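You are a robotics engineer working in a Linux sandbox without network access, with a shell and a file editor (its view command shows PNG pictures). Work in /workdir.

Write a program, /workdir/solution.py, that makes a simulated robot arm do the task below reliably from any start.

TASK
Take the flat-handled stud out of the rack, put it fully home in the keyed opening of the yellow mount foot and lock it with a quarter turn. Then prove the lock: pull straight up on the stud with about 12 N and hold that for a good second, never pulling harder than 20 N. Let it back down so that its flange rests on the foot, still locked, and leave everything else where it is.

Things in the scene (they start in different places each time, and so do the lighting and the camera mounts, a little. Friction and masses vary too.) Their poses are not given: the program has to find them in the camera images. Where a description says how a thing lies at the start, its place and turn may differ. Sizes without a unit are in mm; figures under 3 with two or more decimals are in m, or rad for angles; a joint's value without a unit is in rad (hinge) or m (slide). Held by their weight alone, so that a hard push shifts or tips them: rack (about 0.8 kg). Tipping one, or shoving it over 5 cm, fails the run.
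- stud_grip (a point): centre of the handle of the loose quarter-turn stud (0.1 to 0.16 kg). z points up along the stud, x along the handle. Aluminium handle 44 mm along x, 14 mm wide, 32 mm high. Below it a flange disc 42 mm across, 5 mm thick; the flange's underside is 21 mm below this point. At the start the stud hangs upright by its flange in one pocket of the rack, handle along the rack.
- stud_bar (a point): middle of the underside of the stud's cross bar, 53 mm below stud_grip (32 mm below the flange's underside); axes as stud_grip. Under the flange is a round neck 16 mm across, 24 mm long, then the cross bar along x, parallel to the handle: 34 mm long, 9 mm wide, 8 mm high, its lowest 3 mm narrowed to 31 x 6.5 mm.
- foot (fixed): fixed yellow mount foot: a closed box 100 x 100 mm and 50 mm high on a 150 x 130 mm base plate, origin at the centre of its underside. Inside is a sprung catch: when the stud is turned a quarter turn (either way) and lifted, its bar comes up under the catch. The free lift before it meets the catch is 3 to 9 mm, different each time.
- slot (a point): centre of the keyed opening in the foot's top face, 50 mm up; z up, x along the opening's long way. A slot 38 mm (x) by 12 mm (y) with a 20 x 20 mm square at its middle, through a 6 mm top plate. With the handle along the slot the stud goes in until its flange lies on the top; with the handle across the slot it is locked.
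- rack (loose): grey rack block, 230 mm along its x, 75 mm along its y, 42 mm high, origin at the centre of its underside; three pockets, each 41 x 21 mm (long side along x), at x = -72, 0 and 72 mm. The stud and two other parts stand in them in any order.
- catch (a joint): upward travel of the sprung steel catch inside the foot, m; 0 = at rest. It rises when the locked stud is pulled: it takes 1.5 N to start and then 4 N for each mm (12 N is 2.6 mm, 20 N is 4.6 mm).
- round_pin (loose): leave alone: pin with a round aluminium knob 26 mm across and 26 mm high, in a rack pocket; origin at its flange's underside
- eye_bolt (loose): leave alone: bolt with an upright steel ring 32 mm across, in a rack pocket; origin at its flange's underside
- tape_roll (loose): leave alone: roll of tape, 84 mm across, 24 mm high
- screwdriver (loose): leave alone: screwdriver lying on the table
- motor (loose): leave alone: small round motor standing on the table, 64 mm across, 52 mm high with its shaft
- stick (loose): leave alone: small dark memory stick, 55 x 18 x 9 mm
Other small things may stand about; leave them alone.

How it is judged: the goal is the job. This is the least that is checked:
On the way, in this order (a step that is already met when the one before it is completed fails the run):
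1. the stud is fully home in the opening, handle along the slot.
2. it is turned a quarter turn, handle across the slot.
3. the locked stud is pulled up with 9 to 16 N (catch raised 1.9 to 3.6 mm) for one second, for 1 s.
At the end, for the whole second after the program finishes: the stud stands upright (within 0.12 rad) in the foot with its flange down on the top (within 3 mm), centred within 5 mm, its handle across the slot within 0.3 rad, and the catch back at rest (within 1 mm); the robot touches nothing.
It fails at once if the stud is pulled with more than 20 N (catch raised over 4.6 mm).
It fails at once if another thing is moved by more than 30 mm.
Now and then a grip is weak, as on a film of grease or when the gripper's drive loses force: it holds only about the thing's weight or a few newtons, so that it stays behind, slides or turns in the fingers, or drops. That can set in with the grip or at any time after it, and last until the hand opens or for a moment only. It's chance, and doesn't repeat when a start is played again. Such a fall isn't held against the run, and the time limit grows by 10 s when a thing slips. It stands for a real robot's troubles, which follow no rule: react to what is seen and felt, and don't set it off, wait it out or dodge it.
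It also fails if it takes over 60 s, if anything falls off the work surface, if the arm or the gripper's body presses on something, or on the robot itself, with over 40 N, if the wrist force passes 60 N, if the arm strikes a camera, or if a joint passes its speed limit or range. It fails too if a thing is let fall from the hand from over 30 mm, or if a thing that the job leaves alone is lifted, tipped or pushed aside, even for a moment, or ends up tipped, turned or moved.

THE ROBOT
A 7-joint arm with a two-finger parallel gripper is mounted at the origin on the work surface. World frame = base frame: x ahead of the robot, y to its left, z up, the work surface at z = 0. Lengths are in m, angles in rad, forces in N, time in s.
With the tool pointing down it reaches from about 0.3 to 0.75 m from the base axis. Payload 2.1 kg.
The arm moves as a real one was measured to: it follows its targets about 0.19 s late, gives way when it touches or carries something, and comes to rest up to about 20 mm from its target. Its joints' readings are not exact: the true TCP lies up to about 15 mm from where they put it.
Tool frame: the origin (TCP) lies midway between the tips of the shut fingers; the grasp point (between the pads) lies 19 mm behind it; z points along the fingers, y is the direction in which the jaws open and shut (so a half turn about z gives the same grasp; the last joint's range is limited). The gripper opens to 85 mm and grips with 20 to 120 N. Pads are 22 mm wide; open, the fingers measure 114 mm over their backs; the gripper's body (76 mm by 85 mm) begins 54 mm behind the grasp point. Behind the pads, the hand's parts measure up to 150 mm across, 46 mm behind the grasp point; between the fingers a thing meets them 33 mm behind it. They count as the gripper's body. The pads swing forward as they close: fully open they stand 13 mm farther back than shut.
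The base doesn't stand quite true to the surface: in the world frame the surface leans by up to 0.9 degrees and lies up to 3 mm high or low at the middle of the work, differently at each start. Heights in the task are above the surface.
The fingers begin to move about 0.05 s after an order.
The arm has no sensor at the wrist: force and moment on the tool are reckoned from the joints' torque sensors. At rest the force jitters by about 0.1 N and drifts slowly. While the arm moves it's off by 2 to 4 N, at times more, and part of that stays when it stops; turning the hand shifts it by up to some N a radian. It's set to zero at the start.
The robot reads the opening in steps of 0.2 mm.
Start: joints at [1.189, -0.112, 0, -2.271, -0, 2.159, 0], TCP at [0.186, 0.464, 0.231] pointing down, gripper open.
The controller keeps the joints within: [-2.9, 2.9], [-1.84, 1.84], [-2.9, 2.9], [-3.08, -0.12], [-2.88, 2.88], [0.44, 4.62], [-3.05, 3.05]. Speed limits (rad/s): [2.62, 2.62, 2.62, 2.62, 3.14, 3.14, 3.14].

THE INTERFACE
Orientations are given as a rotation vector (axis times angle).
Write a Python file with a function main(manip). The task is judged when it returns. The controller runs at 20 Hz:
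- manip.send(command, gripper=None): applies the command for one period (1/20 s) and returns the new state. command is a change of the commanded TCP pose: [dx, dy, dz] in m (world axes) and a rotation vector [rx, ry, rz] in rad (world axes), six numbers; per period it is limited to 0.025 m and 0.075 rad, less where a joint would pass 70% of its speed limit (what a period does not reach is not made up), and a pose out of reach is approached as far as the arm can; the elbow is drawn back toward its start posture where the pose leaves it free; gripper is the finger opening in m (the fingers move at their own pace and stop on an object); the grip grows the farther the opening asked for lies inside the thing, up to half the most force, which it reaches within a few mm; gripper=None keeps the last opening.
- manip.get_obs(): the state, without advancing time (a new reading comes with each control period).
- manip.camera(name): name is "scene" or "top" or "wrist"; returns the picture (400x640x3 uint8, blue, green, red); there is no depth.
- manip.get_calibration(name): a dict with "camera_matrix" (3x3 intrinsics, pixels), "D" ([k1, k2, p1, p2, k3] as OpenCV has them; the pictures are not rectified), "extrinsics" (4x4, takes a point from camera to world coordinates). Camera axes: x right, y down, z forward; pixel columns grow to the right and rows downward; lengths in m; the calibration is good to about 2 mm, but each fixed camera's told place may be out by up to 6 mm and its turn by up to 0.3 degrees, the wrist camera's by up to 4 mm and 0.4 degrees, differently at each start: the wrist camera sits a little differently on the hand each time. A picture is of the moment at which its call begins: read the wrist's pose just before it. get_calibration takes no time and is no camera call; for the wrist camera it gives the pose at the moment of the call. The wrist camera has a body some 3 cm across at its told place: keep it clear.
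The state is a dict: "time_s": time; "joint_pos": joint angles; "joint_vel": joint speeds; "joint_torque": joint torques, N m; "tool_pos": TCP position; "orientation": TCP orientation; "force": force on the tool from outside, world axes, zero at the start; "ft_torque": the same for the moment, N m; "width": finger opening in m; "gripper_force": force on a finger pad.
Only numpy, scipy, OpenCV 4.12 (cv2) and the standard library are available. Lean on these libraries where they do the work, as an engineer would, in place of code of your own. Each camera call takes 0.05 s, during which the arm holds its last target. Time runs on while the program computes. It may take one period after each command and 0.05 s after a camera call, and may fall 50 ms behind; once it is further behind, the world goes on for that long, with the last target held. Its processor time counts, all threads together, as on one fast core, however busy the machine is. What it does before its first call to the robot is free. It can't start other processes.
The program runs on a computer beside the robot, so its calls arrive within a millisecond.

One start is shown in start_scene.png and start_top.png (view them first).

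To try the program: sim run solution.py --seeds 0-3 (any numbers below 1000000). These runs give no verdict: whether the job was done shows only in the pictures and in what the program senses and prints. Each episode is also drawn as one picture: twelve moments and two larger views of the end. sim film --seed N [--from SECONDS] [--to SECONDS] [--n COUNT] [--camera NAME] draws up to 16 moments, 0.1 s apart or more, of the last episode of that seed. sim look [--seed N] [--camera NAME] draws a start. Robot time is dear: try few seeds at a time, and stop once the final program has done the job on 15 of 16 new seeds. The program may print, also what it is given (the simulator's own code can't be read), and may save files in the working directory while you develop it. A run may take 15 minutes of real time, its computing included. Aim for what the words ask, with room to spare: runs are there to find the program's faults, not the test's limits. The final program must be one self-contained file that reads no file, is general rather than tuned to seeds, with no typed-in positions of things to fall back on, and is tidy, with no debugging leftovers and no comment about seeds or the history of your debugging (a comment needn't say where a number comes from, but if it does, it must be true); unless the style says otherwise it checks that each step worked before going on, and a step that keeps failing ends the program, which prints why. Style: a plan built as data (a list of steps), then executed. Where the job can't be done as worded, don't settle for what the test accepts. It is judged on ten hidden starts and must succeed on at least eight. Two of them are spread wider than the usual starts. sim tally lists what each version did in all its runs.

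View /workdir/start_scene.png

View /workdir/start_top.png

```bash
cd /workdir; ls -la; sim --help; sim run --help; sim look --help; sim film --help; nproc; python3 -V
```

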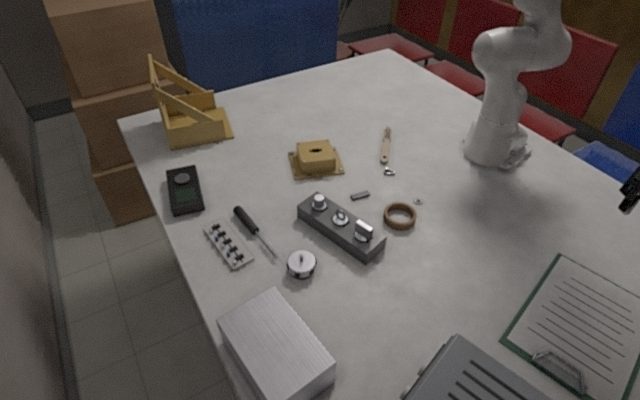

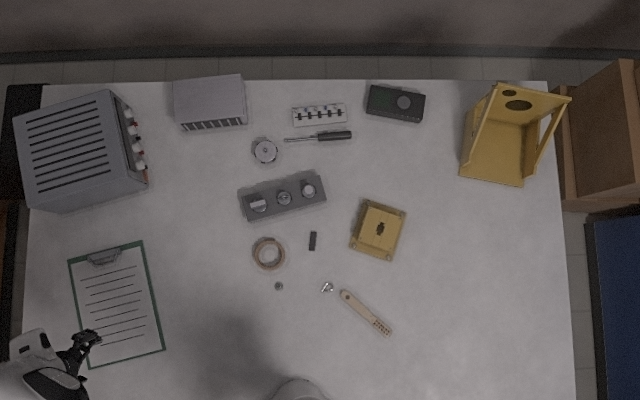

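```text
total 680
drwxr-xr-x  3 agent agent   4096 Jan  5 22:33 .
drwxr-xr-x 23 root  root    4096 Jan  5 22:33 ..
drwxr-xr-x  2 agent agent   4096 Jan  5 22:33 pics
-rw-r--r--  1 agent agent 353269 Jan  1  1970 start_scene.png
-rw-r--r--  1 agent agent 325364 Jan  1  1970 start_top.png
usage: sim [-h] {run,look,film,tally} ...

positional arguments:
  {run,look,film,tally}

options:
  -h, --help            show this help message and exit
usage: sim run [-h] [--seeds SEEDS] [--film] program

positional arguments:
  program

options:
  -h, --help     show this help message and exit
  --seeds SEEDS
  --film
usage: sim look [-h] [--seed SEED] [--camera CAMERA]

options:
  -h, --help       show this help message and exit
  --seed SEED
  --camera CAMERA
usage: sim film [-h] [--seed SEED] [--from START] [--to STOP] [--n N]
                [--camera CAMERA]

options:
  -h, --help       show this help message and exit
  --seed SEED
  --from START
  --to STOP
  --n N
  --camera CAMERA
4
Python 3.13.15
```

```bash
cd /workdir; for s in 0 1 2 3 4 5 6 7 8 9 10 11; do sim look --seed $s --camera top; done; sim look --seed 0 --camera wrist; ls pics
cat > p0.py <<'E'
import numpy as np, cv2, pickle, os
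def main(m):
    np.set_printoptions(precision=4,suppress=True)
    print(m.get_obs())
    for n in ['scene','top','wrist']:
        print(n,m.get_calibration(n))
    print(os.getcwd())
E
sim run p0.py --seeds 0
```

```text
picture: /workdir/pics/look_1.png
picture: /workdir/pics/look_2.png
picture: /workdir/pics/look_3.png
picture: /workdir/pics/look_4.png
picture: /workdir/pics/look_5.png
picture: /workdir/pics/look_6.png
picture: /workdir/pics/look_7.png
picture: /workdir/pics/look_8.png
picture: /workdir/pics/look_9.png
picture: /workdir/pics/look_10.png
picture: /workdir/pics/look_11.png
picture: /workdir/pics/look_12.png
picture: /workdir/pics/look_13.png
look_1.png
look_10.png
look_11.png
look_12.png
look_13.png
look_2.png
look_3.png
look_4.png
look_5.png
look_6.png
look_7.png
look_8.png
look_9.png
seed 0: ran (1.3 s)
  peaks (forces smoothed over 0.04 s; joint_speed as a share of its limit): {'wrist_N': 0.04, 'joint_speed': 0.0}
  printed:
    {'time_s': 0.0, 'joint_pos': array([ 1.189 , -0.1058,  0.    , -2.27  , -0.    ,  2.1593,  0.    ]), 'joint_vel': array([-0.0031, -0.0013, -0.0024,  0.    ,  0.0017,  0.0045,  0.0001]), 'joint_torque': array([ -0.0981, -27.7994,  -0.2076,  23.1197,   0.653 ,   2.4805,
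            -0.0725]), 'tool_pos': array([0.1862, 0.4638, 0.2288]), 'orientation': array([ 2.6003,  1.758 , -0.0064]), 'force': array([0., 0., 0.]), 'ft_torque': array([-0.0045, -0.0029, -0.0067]), 'gripper_force': 0.0, 'width': 0.085344}
    scene {'camera_matrix': array([[403.2075,   0.    , 322.3787],
           [  0.    , 403.2075, 198.0274],
           [  0.    ,   0.    ,   1.    ]]), 'D': array([-0.0304,  0.    ,  0.    ,  0.    ,  0.    ]), 'extrinsics': array([[-0.8545,  0.3526, -0.3816,  0.948 ],
           [ 0.5194,  0.5979, -0.6106,  0.591 ],
           [ 0.0129, -0.7199, -0.694 ,  0.7786],
           [ 0.    ,  0.    ,  0.    ,  1.    ]])}
    top {'camera_matrix': array([[419.0454,   0.    , 319.2537],
           [  0.    , 419.0454, 195.3286],
           [  0.    ,   0.    ,   1.    ]]), 'D': array([-0.0752,  0.    ,  0.    ,  0.    ,  0.    ]), 'extrinsics': array([[-0.0073, -0.9888,  0.1491,  0.3985],
           [-1.    ,  0.0082,  0.0053, -0.0626],
           [-0.0065, -0.1491, -0.9888,  1.1986],
           [ 0.    ,  0.    ,  0.    ,  1.    ]])}
    wrist {'camera_matrix': array([[444.4478,   0.    , 315.0651],
           [  0.    , 444.4478, 199.8682],
           [  0.    ,   0.    ,   1.    ]]), 'D': array([-0.0003,  0.    ,  0.    ,  0.    ,  0.    ]), 'extrinsics': array([[-0.9281,  0.3598,  0.0961,  0.1805],
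           [ 0.3724,  0.8971,  0.2376,  0.3947],
           [-0.0007,  0.2563, -0.9666,  0.3723],
           [ 0.    ,  0.    ,  0.    ,  1.    ]])}
    /workdir
1 run
```

```bash
cd /workdir; python3 -c "
import cv2,numpy as np
I=[cv2.imread(f'pics/look_{i}.png') for i in range(1,13)]
print(I[0].shape)
cv2.imwrite('m.png',np.vstack([np.hstack(I[i:i+3]) for i in range(0,12,3)]))"
```

View /workdir/m.png

View /workdir/pics/look_13.png

```text
(400, 640, 3)
```

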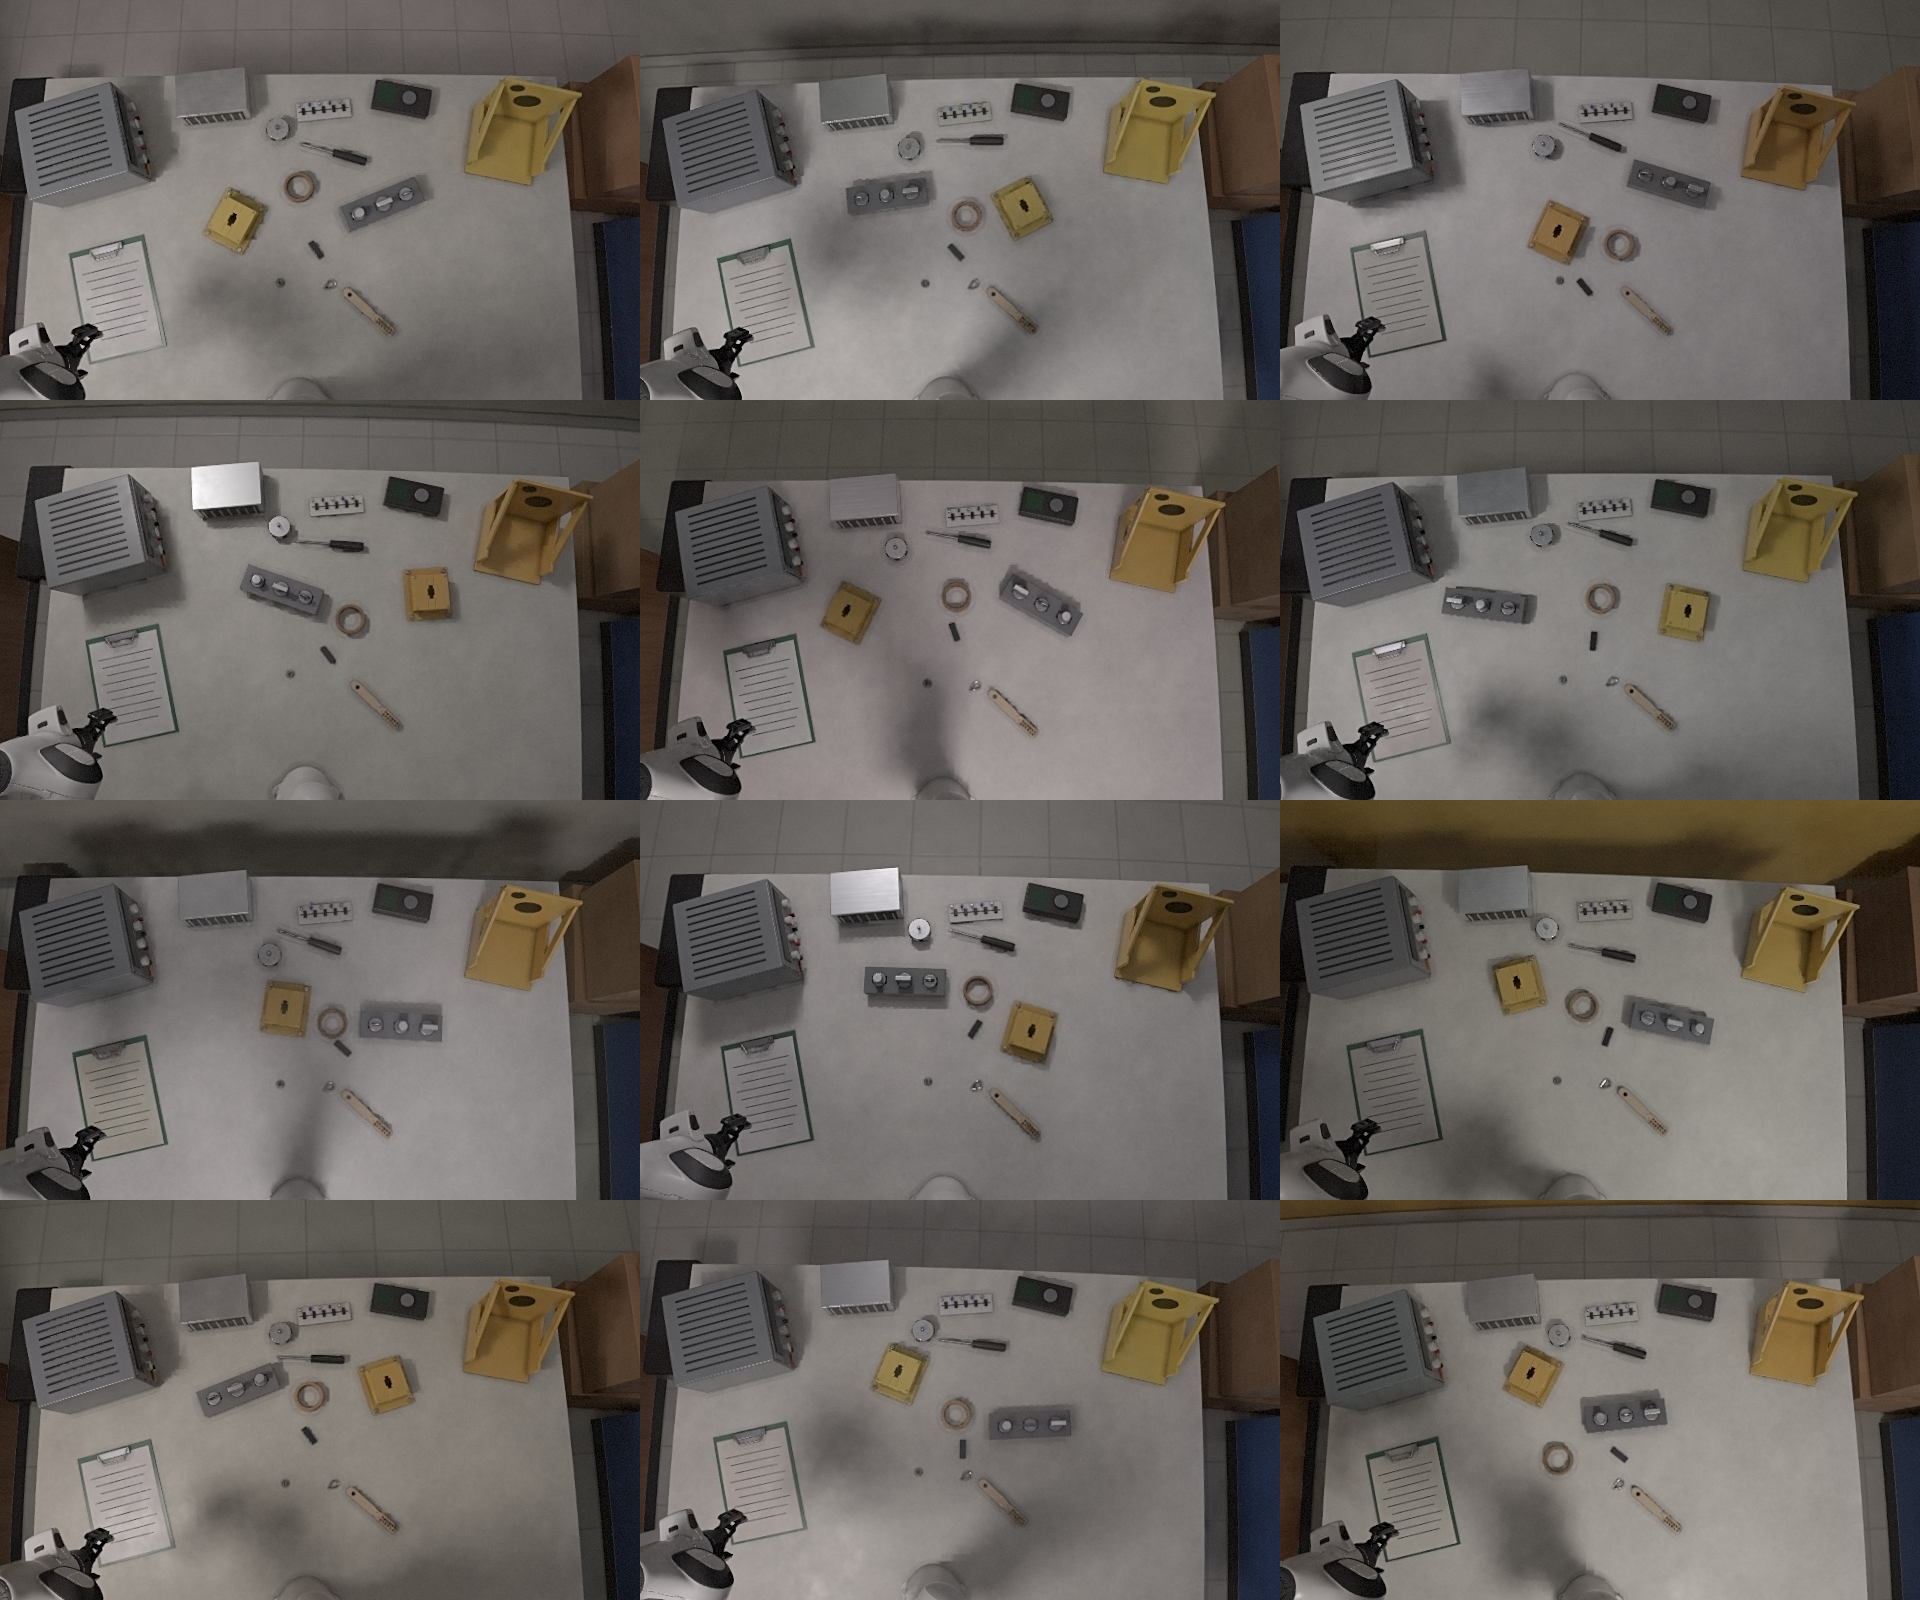

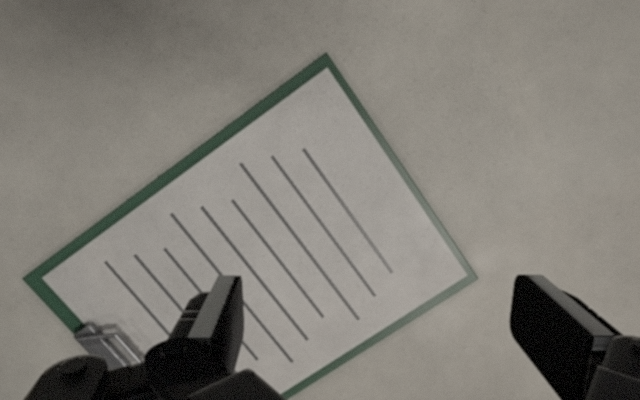

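```bash
cd /workdir; for s in $(seq 12 39); do sim look --seed $s --camera top >/dev/null; done
cat > base.py <<'E'
import cv2
import numpy as np
from scipy.optimize import least_squares
from scipy.spatial.transform import Rotation
cv2.setNumThreads(1)
FOOT_TOP=0.05; RACK_TOP=0.042
class StepFailed(Exception): pass
def pose(position=(0,0,0), rotation=None):
    T=np.eye(4); T[:3,3]=position
    if rotation is not None: T[:3,:3]=Rotation.from_rotvec(rotation).as_matrix()
    return T
def apply(T,p): return np.asarray(p)@T[:3,:3].T+T[:3,3]
def heading(T): return np.arctan2(T[1,0],T[0,0])
inv=np.linalg.inv
DOWN=pose(rotation=(np.pi,0,0))
class View:
    def __init__(s,image,cal):
        s.image=image; s.K=np.array(cal['camera_matrix']); s.D=np.array(cal['D']); s.pose=np.array(cal['extrinsics'])
    def project(s,P):
        p=apply(inv(s.pose),P); xy=p[...,:2]/p[...,2:]
        r2=(xy**2).sum(-1,keepdims=True)
        xy=xy*(1+r2*(s.D[0]+r2*(s.D[1]+r2*s.D[4])))
        return xy*s.K[[0,1],[0,1]]+s.K[:2,2]
    def plan(s,frame,half,res):
        """picture resampled on xy plane of frame"""
        n=np.round(np.array(half)/res).astype(int)
        G=np.array([[res,0,-n[0]*res],[0,res,-n[1]*res],[0,0,1]])
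        H=(inv(s.pose)@frame)[:3,[0,1,3]]@G
        mx,my=cv2.initUndistortRectifyMap(s.K,s.D,inv(H),np.eye(3),tuple(int(v) for v in 2*n+1),cv2.CV_32FC1)
        return cv2.remap(s.image,mx,my,cv2.INTER_LINEAR,borderMode=cv2.BORDER_REPLICATE)
WC=np.array([0.5,0.]); WH=np.array([0.4,0.7])
def reachable(xy): return 0.25<np.hypot(*xy)<0.82
def find_foot(view):
    res=0.002
    im=view.plan(pose((*WC,FOOT_TOP)),WH,res)
    hsv=cv2.cvtColor(cv2.GaussianBlur(im,(0,0),1),cv2.COLOR_BGR2HSV)
    y=cv2.inRange(hsv,(10,95,40),(38,255,255))
    y=cv2.morphologyEx(y,cv2.MORPH_OPEN,np.ones((3,3),np.uint8))
    filled=np.zeros_like(y)
    cv2.drawContours(filled,cv2.findContours(y,cv2.RETR_EXTERNAL,cv2.CHAIN_APPROX_SIMPLE)[0],-1,255,-1)
    red=im[...,2]
    around=cv2.medianBlur(red,35)
    dark=((red<0.6*around)&(filled>0)).astype(np.uint8)
    best=None
    rows,cols=np.indices(y.shape)
    for c in cv2.findContours(dark,cv2.RETR_EXTERNAL,cv2.CHAIN_APPROX_NONE)[0]:
        m=cv2.moments(c)
        if not 200e-6<m['m00']*res**2<1000e-6: continue
        u,v=m['m10']/m['m00'],m['m01']/m['m00']
        r=np.hypot(cols-u,rows-v)*res
        score=(y[(r>0.025)&(r<0.055)].mean()-y[(r>0.11)&(r<0.13)].mean())/255
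        xy=WC-WH+res*np.array([u,v])
        if reachable(xy) and score>0.6 and (best is None or score>best[0]):
            best=score,pose((*xy,FOOT_TOP),(0,0,0.5*np.arctan2(2*m['mu11'],m['mu20']-m['mu02'])))
    if best is None: raise StepFailed('foot')
    return best
def find_racks(view):
    res=0.004
    found=[]
    for yaw in np.radians(np.arange(-90,90,4)):
        frame=pose((*WC,RACK_TOP),(0,0,yaw))
        im=view.plan(frame,(0.64,0.64),res)
        g=np.log(im.max(2).astype(np.float32)+8)
        def patch(w,h):
            b=cv2.blur(g,(w,h))
            return lambda x,y: np.roll(b,(-round(y/res),-round(x/res)),(0,1))
        a,b,c=patch(17,2+1),patch(3,15),patch(7,7)
        ins=[a(x,s*0.029) for x in(-.076,0,.076) for s in(-1,1)]+[b(s*.105,0) for s in(-1,1)]
        out=[a(x,s*0.053) for x in(-.076,0,.076) for s in(-1,1)]+[b(s*.132,0) for s in(-1,1)]
        ins=np.array(ins); d=np.clip(np.array(out)-ins,-1,0.5)
        sd=np.sqrt(np.maximum(cv2.blur(g*g,(9,9))-cv2.blur(g,(9,9))**2,0))
        busy=np.min([np.roll(sd,k,1) for k in(-18,0,18)],0)
        score=d.mean(0)+0.5*d.min(0)-2*ins.std(0)+np.minimum(busy,0.2)
        _,s,_,(u,v)=cv2.minMaxLoc(score)
        T=frame@pose((u*res-.64,v*res-.64,0))
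        found.append((s,T))
    return sorted(found,key=lambda f:-f[0])
E
cat > t1.py <<'E'
from base import *
import time
cal={'camera_matrix':[[419.0454,0,319.2537],[0,419.0454,195.3286],[0,0,1]],'D':[-0.0752,0,0,0,0],'extrinsics':[[-0.0073,-0.9888,0.1491,0.3985],[-1.,0.0082,0.0053,-0.0626],[-0.0065,-0.1491,-0.9888,1.1986],[0,0,0,1]]}
out=[]
for i in [*range(1,13),*range(14,42)]:
    im=cv2.imread(f'pics/look_{i}.png'); v=View(im.copy(),cal)
    t=time.time(); s,F=find_foot(v); R=find_racks(v); t=time.time()-t
    other=[r[0] for r in R if np.linalg.norm(r[1][:3,3]-R[0][1][:3,3])>.1]
    print(i,round(s,2),F[:2,3].round(3),round(np.degrees(heading(F))),'|',round(R[0][0],2),round(other[0],2),R[0][1][:2,3].round(3),round(np.degrees(heading(R[0][1]))),round(t,2))
    for T,(a,b) in((F,(.05,.05)),(R[0][1],(.115,.0375))):
        cv2.polylines(im,[v.project(apply(T,[[a,b,0],[-a,b,0],[-a,-b,0],[a,-b,0]])).round().astype(np.int32)],True,(0,0,255))
    out.append(im[120:290,140:480])
cv2.imwrite('m.png',np.vstack([np.hstack(out[i:i+5]) for i in range(0,40,5)]))
E
python3 t1.py
```

View /workdir/m.png

```text
1 0.99 [0.508 0.186] -28 | 0.69 0.41 [ 0.553 -0.24 ] -70 0.3
2 0.99 [ 0.543 -0.234] 26 | 0.63 0.55 [0.581 0.141] -82 0.3
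3 1.0 [0.474 0.06 ] -24 | 0.77 0.35 [ 0.606 -0.255] 74 0.29
4 0.99 [ 0.581 -0.367] 2 | 0.54 0.5 [0.753 0.426] 14 0.29
5 0.96 [0.532 0.259] -27 | 0.55 0.42 [ 0.558 -0.277] 58 0.28
6 0.99 [ 0.528 -0.3  ] -10 | 0.58 0.47 [0.549 0.26 ] 82 0.29
7 1.0 [0.542 0.041] -6 | 0.43 0.43 [0.752 0.479] 14 0.28
8 1.0 [ 0.473 -0.253] -18 | 0.45 0.41 [0.588 0.092] -90 0.3
9 1.0 [0.612 0.175] 14 | 0.63 0.43 [ 0.5   -0.249] 78 0.3
10 1.0 [ 0.609 -0.247] 17 | 0.62 0.54 [0.591 0.161] -70 0.28
11 0.99 [0.644 0.116] -21 | 0.53 0.36 [ 0.492 -0.26 ] -90 0.29
12 0.99 [0.638 0.137] -26 | 0.68 0.44 [ 0.526 -0.126] -82 0.31
14 1.0 [ 0.557 -0.148] -20 | 0.55 0.41 [0.559 0.278] 82 0.29
15 1.0 [ 0.585 -0.199] -13 | 0.7 0.38 [-0.052  0.573] 2 0.31
16 0.99 [ 0.63  -0.182] 19 | 0.45 0.42 [0.642 0.113] -82 0.31
17 0.95 [0.577 0.287] -28 | 0.49 0.44 [ 0.526 -0.375] 86 0.31
18 1.0 [ 0.442 -0.174] -6 | 0.63 0.48 [0.591 0.182] -70 0.31
19 0.98 [0.563 0.147] -10 | 0.68 0.34 [ 0.419 -0.31 ] 66 0.32
20 1.0 [ 0.545 -0.308] -26 | 0.53 0.43 [0.565 0.21 ] -74 0.31
21 0.99 [ 0.424 -0.207] -25 | 0.72 0.47 [0.544 0.236] -86 0.31
22 0.93 [ 0.605 -0.341] 0 | 0.67 0.42 [0.468 0.161] -66 0.3
23 0.77 [0.648 0.137] -24 | 0.44 0.34 [ 0.599 -0.178] 74 0.29
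24 1.0 [ 0.533 -0.252] 8 | 0.61 0.53 [-0.057  0.581] 2 0.3
25 0.97 [0.672 0.258] -23 | 0.43 0.41 [0.784 0.671] 10 0.31
26 1.0 [ 0.597 -0.249] -3 | 0.48 0.44 [0.542 0.032] 46 0.29
27 0.99 [0.47  0.128] -4 | 0.42 0.34 [0.699 0.639] -42 0.29
28 1.0 [0.634 0.177] 14 | 0.51 0.42 [ 0.658 -0.285] 66 0.28
29 0.99 [ 0.534 -0.315] -13 | 0.44 0.42 [0.652 0.231] -86 0.27
30 0.97 [0.479 0.227] -26 | 0.59 0.43 [-0.056  0.577] 2 0.29
31 0.95 [0.472 0.244] -11 | 0.7 0.47 [ 0.452 -0.392] -90 0.29
32 0.96 [0.502 0.266] 6 | 0.58 0.48 [ 0.589 -0.231] 82 0.28
33 0.97 [ 0.491 -0.276] -2 | 0.64 0.44 [0.575 0.043] 86 0.28
34 1.0 [ 0.542 -0.176] -8 | 0.74 0.47 [0.632 0.075] -74 0.29
35 1.0 [ 0.614 -0.219] -13 | 0.43 0.39 [0.513 0.269] -70 0.28
36 0.96 [0.502 0.209] -5 | 0.44 0.42 [ 0.562 -0.169] 78 0.28
37 0.96 [ 0.503 -0.32 ] 24 | 0.5 0.4 [0.58  0.196] -54 0.27
38 1.0 [0.441 0.112] -6 | 0.56 0.5 [0.798 0.261] -86 0.3
39 1.0 [ 0.608 -0.148] 12 | 0.74 0.38 [0.503 0.036] 58 0.29
40 1.0 [0.551 0.056] 6 | 0.45 0.43 [0.784 0.668] 10 0.28
41 1.0 [ 0.68  -0.155] -12 | 0.73 0.43 [0.568 0.083] 82 0.28
```

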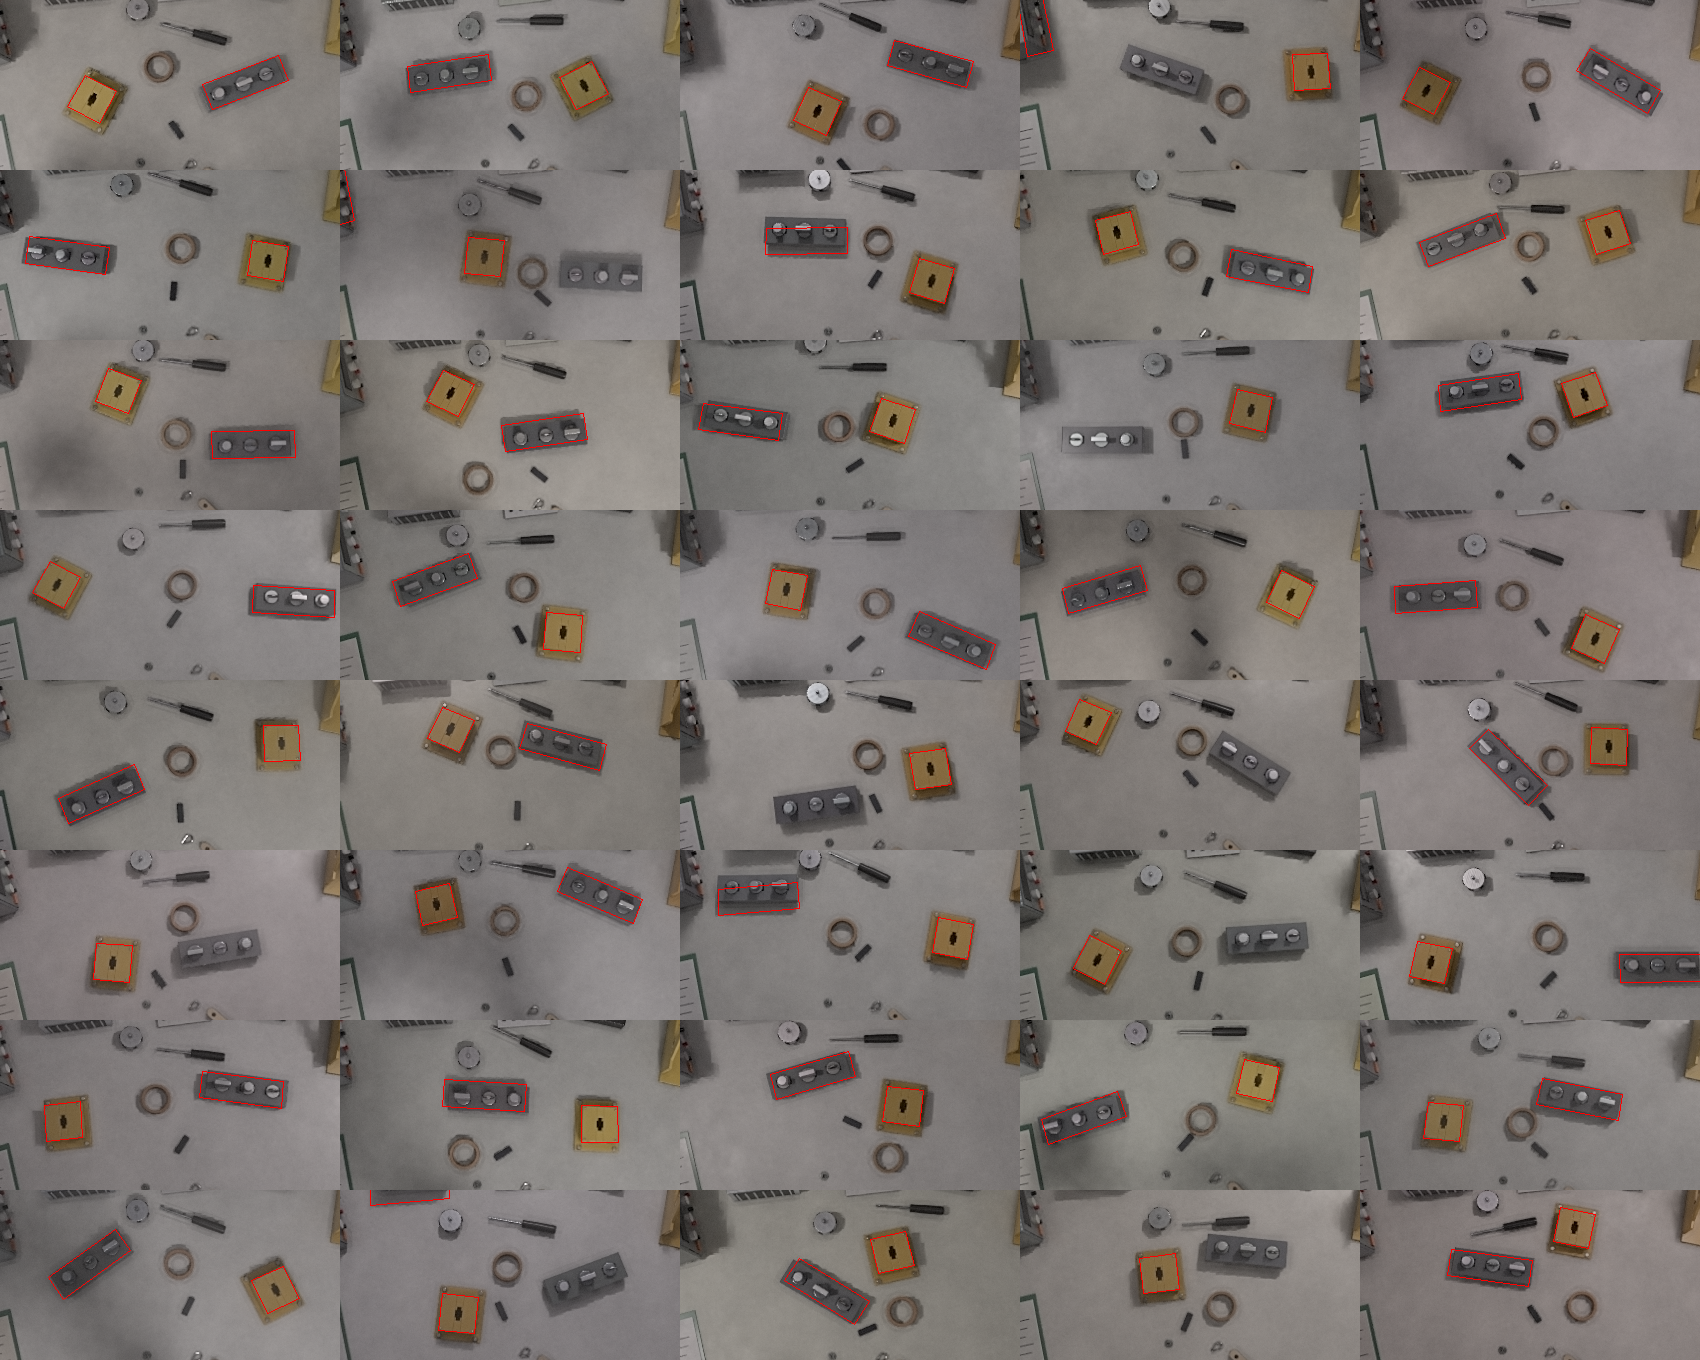

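```bash
cd /workdir; python3 - <<'E'
s=open('base.py').read()
s=s[:s.index('def find_racks')]+'''def find_racks(view):
    res=0.004; half=0.6
    found=[]
    table=np.log(np.median(view.plan(pose((*WC,0)),(0.25,0.4),0.01).max(2))+8)
    for yaw in np.radians(np.arange(-90,90,4)):
        frame=pose((*WC,RACK_TOP),(0,0,yaw))
        im=view.plan(frame,(half,half),res)
        g=np.log(im.max(2).astype(np.float32)+8)
        def patches(size,centres):
            mean=cv2.blur(g,size)
            sd=np.sqrt(np.maximum(cv2.blur(g*g,size)-mean**2,0))
            return np.array([[np.roll(a,(-round(y/res),-round(x/res)),(0,1)) for x,y in centres] for a in (mean,sd)])
        sides=lambda y:[(x,s*y) for x in(-.076,0,.076) for s in(-1,1)]
        ends=lambda x:[(x,0),(-x,0)]
        ins,rough=np.hstack([patches((17,3),sides(.029)),patches((3,15),ends(.105)+ends(.036))])
        out,_=np.hstack([patches((17,3),sides(.056)),patches((3,15),ends(.136))])
        mid,busy=patches((9,9),ends(.072)+[(0,0)])
        face=ins.mean(0)
        d=np.clip(out-face,-1,0.3)
        score=d.mean(0)+0.5*d.min(0)-ins.std(0)-rough.mean(0)+np.minimum(busy.min(0),0.2)+np.minimum((mid-face).mean(0),0.15)-0.5*np.abs(out.mean(0)-table)
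        c=apply(inv(frame),[0,0,0])
        ax=np.arange(len(g))*res-half
        r=np.hypot(ax-c[0],ax[:,None]-c[1])
        _,s,_,(u,v)=cv2.minMaxLoc(score,((r>.25)&(r<.82)).astype(np.uint8))
        T=frame@pose((ax[u],ax[v],0))
        found.append((s,T))
    return sorted(found,key=lambda f:-f[0])
'''
open('base.py','w').write(s)
E
python3 t1.py
```

View /workdir/m.png

```text
1 0.99 [0.508 0.186] -28 | 0.67 0.13 [ 0.55 -0.24] -66 0.44
2 0.99 [ 0.543 -0.234] 26 | 0.55 0.17 [0.573 0.144] -82 0.4
3 1.0 [0.474 0.06 ] -24 | 0.54 0.25 [ 0.607 -0.251] 74 0.39
4 0.99 [ 0.581 -0.367] 2 | 0.35 0.27 [0.59  0.053] 74 0.39
5 0.96 [0.532 0.259] -27 | 0.64 0.18 [ 0.546 -0.288] 58 0.4
6 0.99 [ 0.528 -0.3  ] -10 | 0.41 0.15 [0.546 0.272] 82 0.4
7 1.0 [0.542 0.041] -6 | 0.47 0.14 [ 0.488 -0.28 ] 86 0.39
8 1.0 [ 0.473 -0.253] -18 | 0.25 0.25 [ 0.516 -0.092] -10 0.4
9 1.0 [0.612 0.175] 14 | 0.51 0.17 [ 0.496 -0.249] 78 0.4
10 1.0 [ 0.609 -0.247] 17 | 0.49 0.17 [0.598 0.163] -70 0.39
11 0.99 [0.644 0.116] -21 | 0.57 0.14 [ 0.49  -0.253] -86 0.39
12 0.99 [0.638 0.137] -26 | 0.63 0.08 [ 0.521 -0.127] -86 0.39
14 1.0 [ 0.557 -0.148] -20 | 0.52 0.26 [0.563 0.278] 82 0.4
15 1.0 [ 0.585 -0.199] -13 | 0.5 0.15 [0.503 0.152] 86 0.42
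16 0.99 [ 0.63  -0.182] 19 | 0.33 0.33 [0.643 0.105] -82 0.41
17 0.95 [0.577 0.287] -28 | 0.65 0.18 [ 0.53  -0.379] 86 0.41
18 1.0 [ 0.442 -0.174] -6 | 0.52 0.21 [0.594 0.175] -70 0.4
19 0.98 [0.563 0.147] -10 | 0.6 0.15 [ 0.417 -0.305] 66 0.41
20 1.0 [ 0.545 -0.308] -26 | 0.39 0.13 [0.554 0.219] -74 0.4
21 0.99 [ 0.424 -0.207] -25 | 0.65 0.17 [0.544 0.232] -86 0.41
22 0.93 [ 0.605 -0.341] 0 | 0.59 0.16 [0.464 0.159] -66 0.4
23 0.77 [0.648 0.137] -24 | 0.36 0.12 [ 0.602 -0.167] 74 0.4
24 1.0 [ 0.533 -0.252] 8 | 0.47 0.17 [0.435 0.064] -86 0.41
25 0.97 [0.672 0.258] -23 | 0.23 0.11 [ 0.553 -0.194] 58 0.42
26 1.0 [ 0.597 -0.249] -3 | 0.51 0.13 [0.545 0.04 ] 46 0.41
27 0.99 [0.47  0.128] -4 | 0.32 0.2 [ 0.498 -0.164] -78 0.4
28 1.0 [0.634 0.177] 14 | 0.61 0.13 [ 0.656 -0.287] 62 0.4
29 0.99 [ 0.534 -0.315] -13 | 0.14 0.11 [-0.1   -0.232] -90 0.4
30 0.97 [0.479 0.227] -26 | 0.27 0.19 [ 0.529 -0.247] -86 0.4
31 0.95 [0.472 0.244] -11 | 0.56 0.19 [ 0.456 -0.384] -90 0.4
32 0.96 [0.502 0.266] 6 | 0.49 0.13 [ 0.595 -0.244] 82 0.41
33 0.97 [ 0.491 -0.276] -2 | 0.63 0.13 [0.57  0.031] 86 0.4
34 1.0 [ 0.542 -0.176] -8 | 0.68 0.15 [0.634 0.084] -74 0.39
35 1.0 [ 0.614 -0.219] -13 | 0.27 0.09 [0.501 0.287] -74 0.4
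36 0.96 [0.502 0.209] -5 | 0.43 0.15 [ 0.566 -0.169] 78 0.39
37 0.96 [ 0.503 -0.32 ] 24 | 0.44 0.1 [0.58  0.196] -54 0.38
38 1.0 [0.441 0.112] -6 | 0.42 0.26 [ 0.53  -0.245] -66 0.4
39 1.0 [ 0.608 -0.148] 12 | 0.49 0.16 [0.501 0.045] 62 0.4
40 1.0 [0.551 0.056] 6 | 0.34 0.26 [ 0.611 -0.188] 86 0.4
41 1.0 [ 0.68  -0.155] -12 | 0.68 0.21 [0.571 0.075] 82 0.4
```

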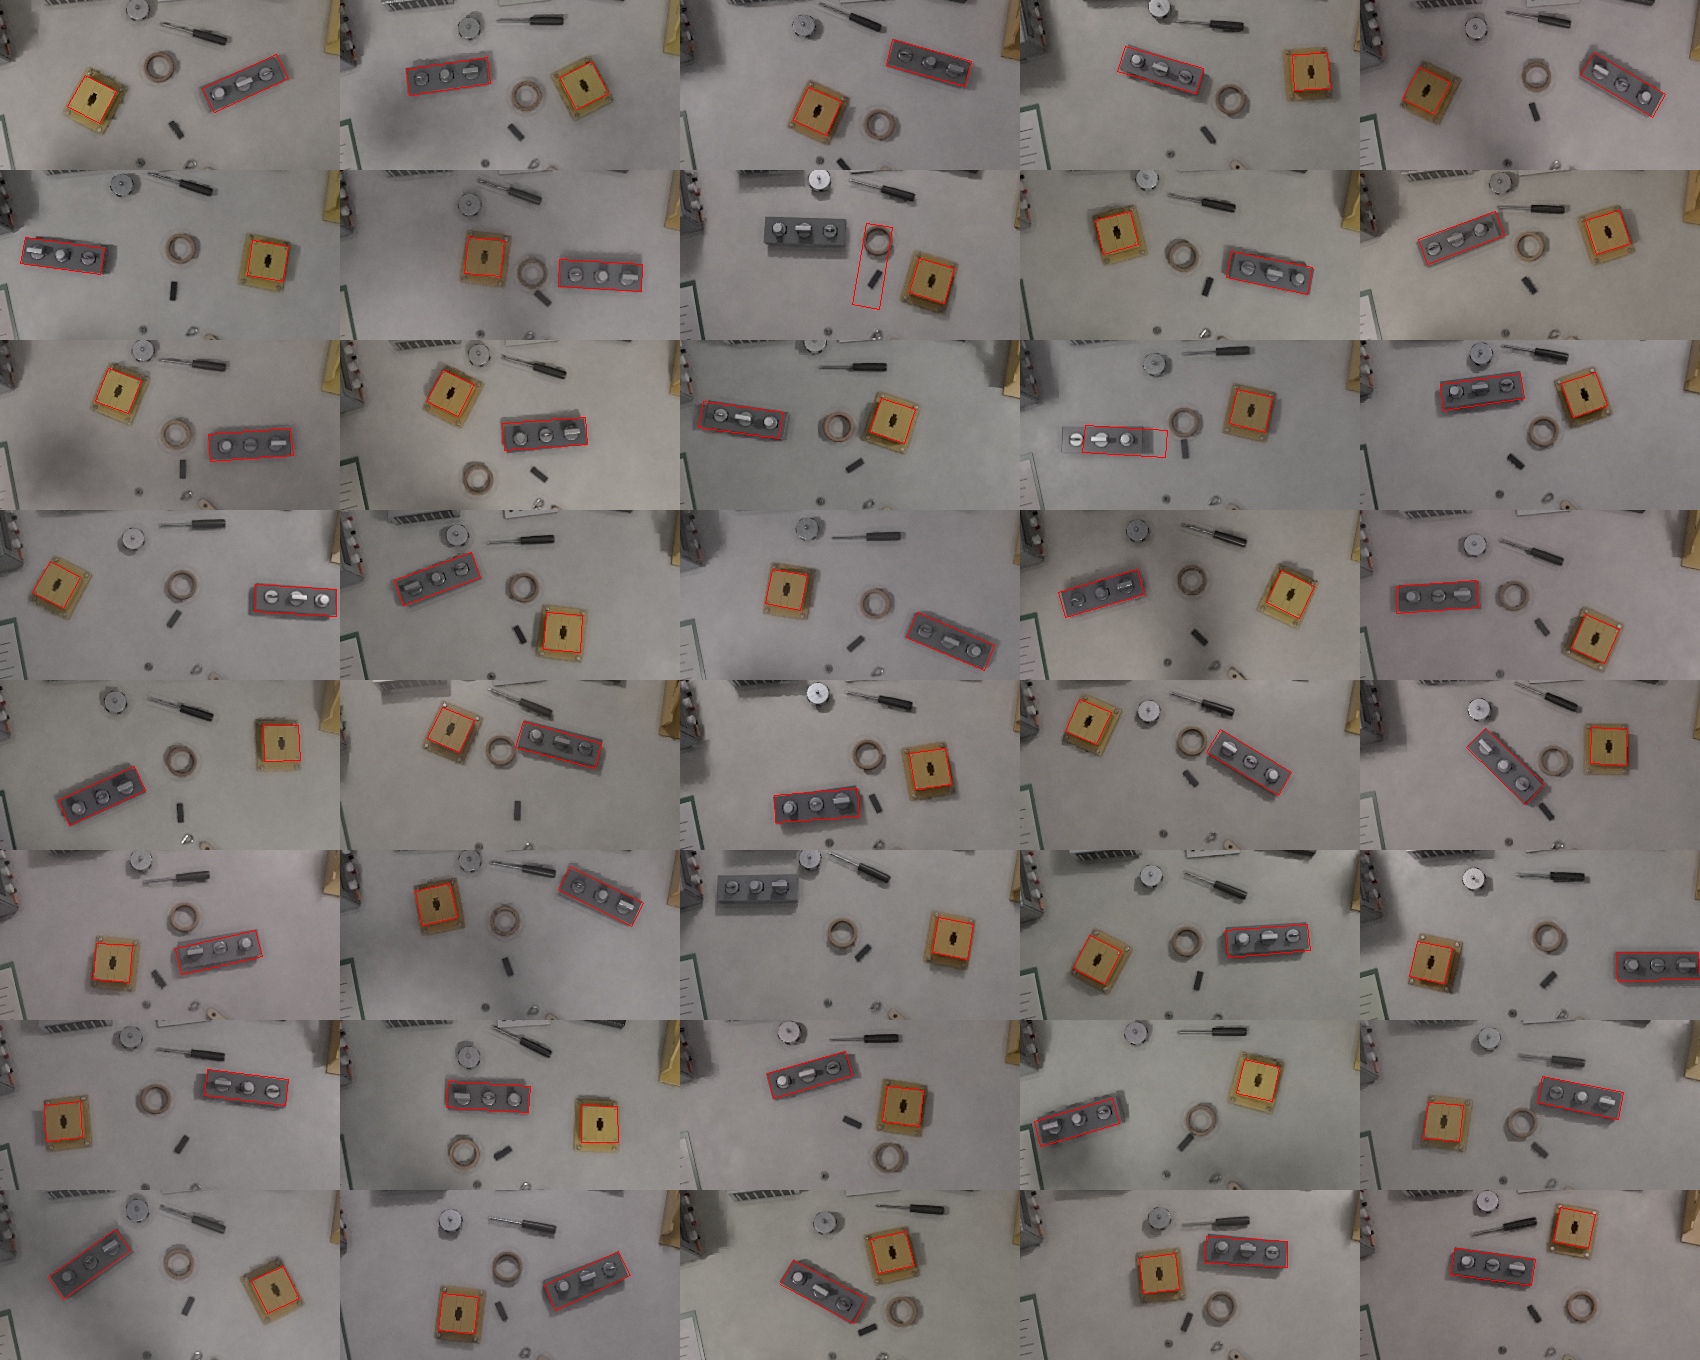

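```bash
cd /workdir; python3 - <<'E'
s=open('base.py').read()
import re
s=re.sub(r"        score=d.mean.*\n","        score=d.mean(0)+np.minimum(table-face,0.25)-ins.std(0)-rough.mean(0)+3*np.minimum(busy.min(0),0.2)+2*np.minimum((mid-face).min(0),0.05)-0.5*np.abs(out.mean(0)-table)\n",s)
s=s.replace("patches((17,3),sides(.029)),patches((3,15),ends(.105)+ends(.036))","patches((17,1),sides(.029)),patches((3,13),ends(.105)+ends(.036))")
open('base.py','w').write(s)
E
python3 t1.py | cut -d'|' -f2
```

```text
 1.13 0.52 [ 0.552 -0.236] -70 0.44
 1.03 0.53 [0.576 0.143] -78 0.41
 0.99 0.65 [ 0.611 -0.252] 74 0.41
 0.89 0.62 [0.59  0.053] 74 0.41
 1.09 0.76 [ 0.546 -0.288] 58 0.42
 1.05 0.59 [0.55  0.272] 82 0.42
 0.98 0.64 [ 0.488 -0.276] -90 0.4
 0.92 0.75 [0.616 0.1  ] -90 0.41
 1.13 0.59 [ 0.495 -0.256] 78 0.42
 0.99 0.59 [0.589 0.174] -62 0.42
 0.95 0.48 [ 0.488 -0.248] -90 0.41
 1.12 0.62 [ 0.522 -0.126] -82 0.43
 1.05 0.68 [0.561 0.269] 78 0.43
 0.99 0.68 [0.512 0.216] -90 0.42
 0.76 0.72 [ 0.548 -0.107] -58 0.41
 1.17 0.62 [ 0.53  -0.379] 86 0.42
 1.04 0.66 [0.59  0.173] -70 0.41
 0.95 0.57 [ 0.417 -0.305] 66 0.43
 0.87 0.6 [0.552 0.21 ] -74 0.43
 1.07 0.64 [0.545 0.224] -86 0.41
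 1.07 0.65 [0.463 0.163] -66 0.42
 0.64 0.62 [ 0.607 -0.17 ] 78 0.42
 1.0 0.63 [0.435 0.06 ] -82 0.41
 0.91 0.68 [ 0.555 -0.199] 58 0.42
 1.09 0.7 [0.545 0.04 ] 46 0.41
 0.78 0.7 [ 0.507 -0.164] -86 0.41
 0.88 0.72 [ 0.656 -0.288] 66 0.4
 0.74 0.6 [0.688 0.236] -90 0.4
 0.93 0.64 [ 0.533 -0.246] -86 0.39
 1.05 0.61 [ 0.456 -0.384] -90 0.38
 1.09 0.64 [ 0.591 -0.244] 78 0.41
 1.1 0.68 [0.572 0.036] -90 0.39
 1.04 0.61 [0.631 0.086] -70 0.4
 0.9 0.59 [0.508 0.277] -74 0.4
 0.94 0.6 [ 0.564 -0.168] 74 0.4
 0.7 0.64 [0.588 0.192] -54 0.41
 1.04 0.68 [ 0.534 -0.243] -66 0.4
 0.79 0.64 [0.503 0.05 ] 58 0.41
 0.95 0.65 [ 0.615 -0.188] 86 0.4
 1.14 0.68 [0.571 0.075] 82 0.41
```

```bash
cd /workdir; python3 - <<'E'
s=open('base.py').read()
s=s[:s.index('def find_racks')]+'''
def outline(corners,z=0.,step=0.002,closed=True):
    c=np.array([(*p,z)[:3] for p in corners],float)
    out=[]
    for a,b in list(zip(c,np.roll(c,-1,0)))[:None if closed else -1]:
        L=np.linalg.norm(b-a); n=max(1,round(L/step))
        out+=[(a+(b-a)*(k+.5)/n,(b-a)/L) for k in range(n)]
    return np.array(out)
def rectangle(a,b,z=0.,step=.002): return outline([(a/2,b/2),(-a/2,b/2),(-a/2,-b/2),(a/2,-b/2)],z,step)
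def circle(d,z=0.,x=0.,n=48):
    a=np.arange(n)*2*np.pi/n
    return outline(np.c_[x+d/2*np.cos(a),d/2*np.sin(a)],z,1)
def edge_field(im,floor):
    g=cv2.GaussianBlur(np.log(im.mean(2,dtype=np.float32)+8),(0,0),0.6)
    z=(cv2.Scharr(g,-1,1,0)+1j*cv2.Scharr(g,-1,0,1))/32
    return z*z/(np.abs(z)**2+floor**2)
from scipy import fft
RACK=np.vstack([rectangle(.23,.075,step=.003)]+[circle(.042,0,x,64) for x in(-.072,0,.072)])
def find_racks(view):
    res=0.003
    im=view.plan(pose((*WC,RACK_TOP)),WH,res)
    f=edge_field(im,0.03)
    shape=[fft.next_fast_len(n) for n in f.shape]
    F=fft.fft2(f,shape)
    v,u=np.indices(shape)
    x,y=WC[0]+(u-f.shape[1]//2)*res,WC[1]+(v-f.shape[0]//2)*res
    r=np.hypot(x,y); mask=((r>.25)&(r<.82)).astype(np.uint8)
    found=[]
    p,t=(RACK[...,0]+1j*RACK[...,1]).T
    for yaw in np.radians(np.arange(-90,90,2)):
        e=np.exp(1j*yaw); q=np.round(p*e/res)
        k=np.zeros(shape,np.complex64)
        np.add.at(k,(q.imag.astype(int),q.real.astype(int)),-(t*e)**2/len(p))
        sc=fft.ifft2(F*fft.fft2(k).conj()).real
        _,s,_,(u,v)=cv2.minMaxLoc(sc,mask)
        found.append((s,pose((x[v,u],y[v,u],RACK_TOP),(0,0,yaw))))
    return sorted(found,key=lambda f:-f[0])
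'''
open('base.py','w').write(s)
E
python3 t1.py | cut -d'|' -f2
```

```text
 0.7 0.45 [ 0.551 -0.234] -68 0.12
 0.54 0.3 [0.575 0.144] -84 0.12
 0.54 0.42 [ 0.605 -0.249] 72 0.12
 0.59 0.41 [0.596 0.054] 70 0.12
 0.5 0.37 [ 0.548 -0.282] 60 0.12
 0.54 0.43 [0.548 0.267] 84 0.11
 0.6 0.4 [ 0.485 -0.279] 86 0.12
 0.63 0.4 [0.617 0.096] 88 0.12
 0.51 0.46 [ 0.494 -0.252] 78 0.12
 0.54 0.36 [0.593 0.171] -68 0.12
 0.6 0.4 [ 0.491 -0.249] -88 0.11
 0.64 0.29 [ 0.515 -0.126] -84 0.11
 0.64 0.45 [0.566 0.267] 80 0.12
 0.6 0.35 [0.506 0.222] -90 0.12
 0.68 0.43 [0.65  0.111] -84 0.12
 0.67 0.4 [ 0.533 -0.384] 84 0.12
 0.45 0.37 [0.593 0.177] -70 0.12
 0.56 0.4 [ 0.419 -0.297] 66 0.12
 0.52 0.36 [0.554 0.213] -74 0.11
 0.7 0.43 [0.545 0.228] -86 0.12
 0.59 0.47 [0.461 0.156] -66 0.12
 0.63 0.45 [ 0.608 -0.174] 76 0.12
 0.62 0.46 [0.44  0.066] -82 0.11
 0.68 0.42 [ 0.554 -0.195] 56 0.11
 0.65 0.4 [0.548 0.045] 44 0.11
 0.55 0.39 [ 0.509 -0.171] -82 0.11
 0.53 0.41 [ 0.656 -0.285] 66 0.12
 0.61 0.39 [0.686 0.234] -90 0.12
 0.63 0.41 [ 0.536 -0.246] -86 0.12
 0.49 0.4 [ 0.458 -0.378] 88 0.12
 0.6 0.42 [ 0.593 -0.243] 82 0.12
 0.57 0.46 [0.566 0.033] 88 0.12
 0.53 0.34 [0.635 0.084] -74 0.12
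 0.5 0.41 [0.509 0.276] -74 0.12
 0.55 0.43 [ 0.566 -0.174] 78 0.12
 0.53 0.41 [0.584 0.195] -54 0.12
 0.52 0.47 [ 0.536 -0.237] -70 0.12
 0.55 0.4 [0.506 0.054] 60 0.12
 0.61 0.44 [ 0.617 -0.192] 84 0.12
 0.66 0.42 [0.575 0.078] 82 0.12
```

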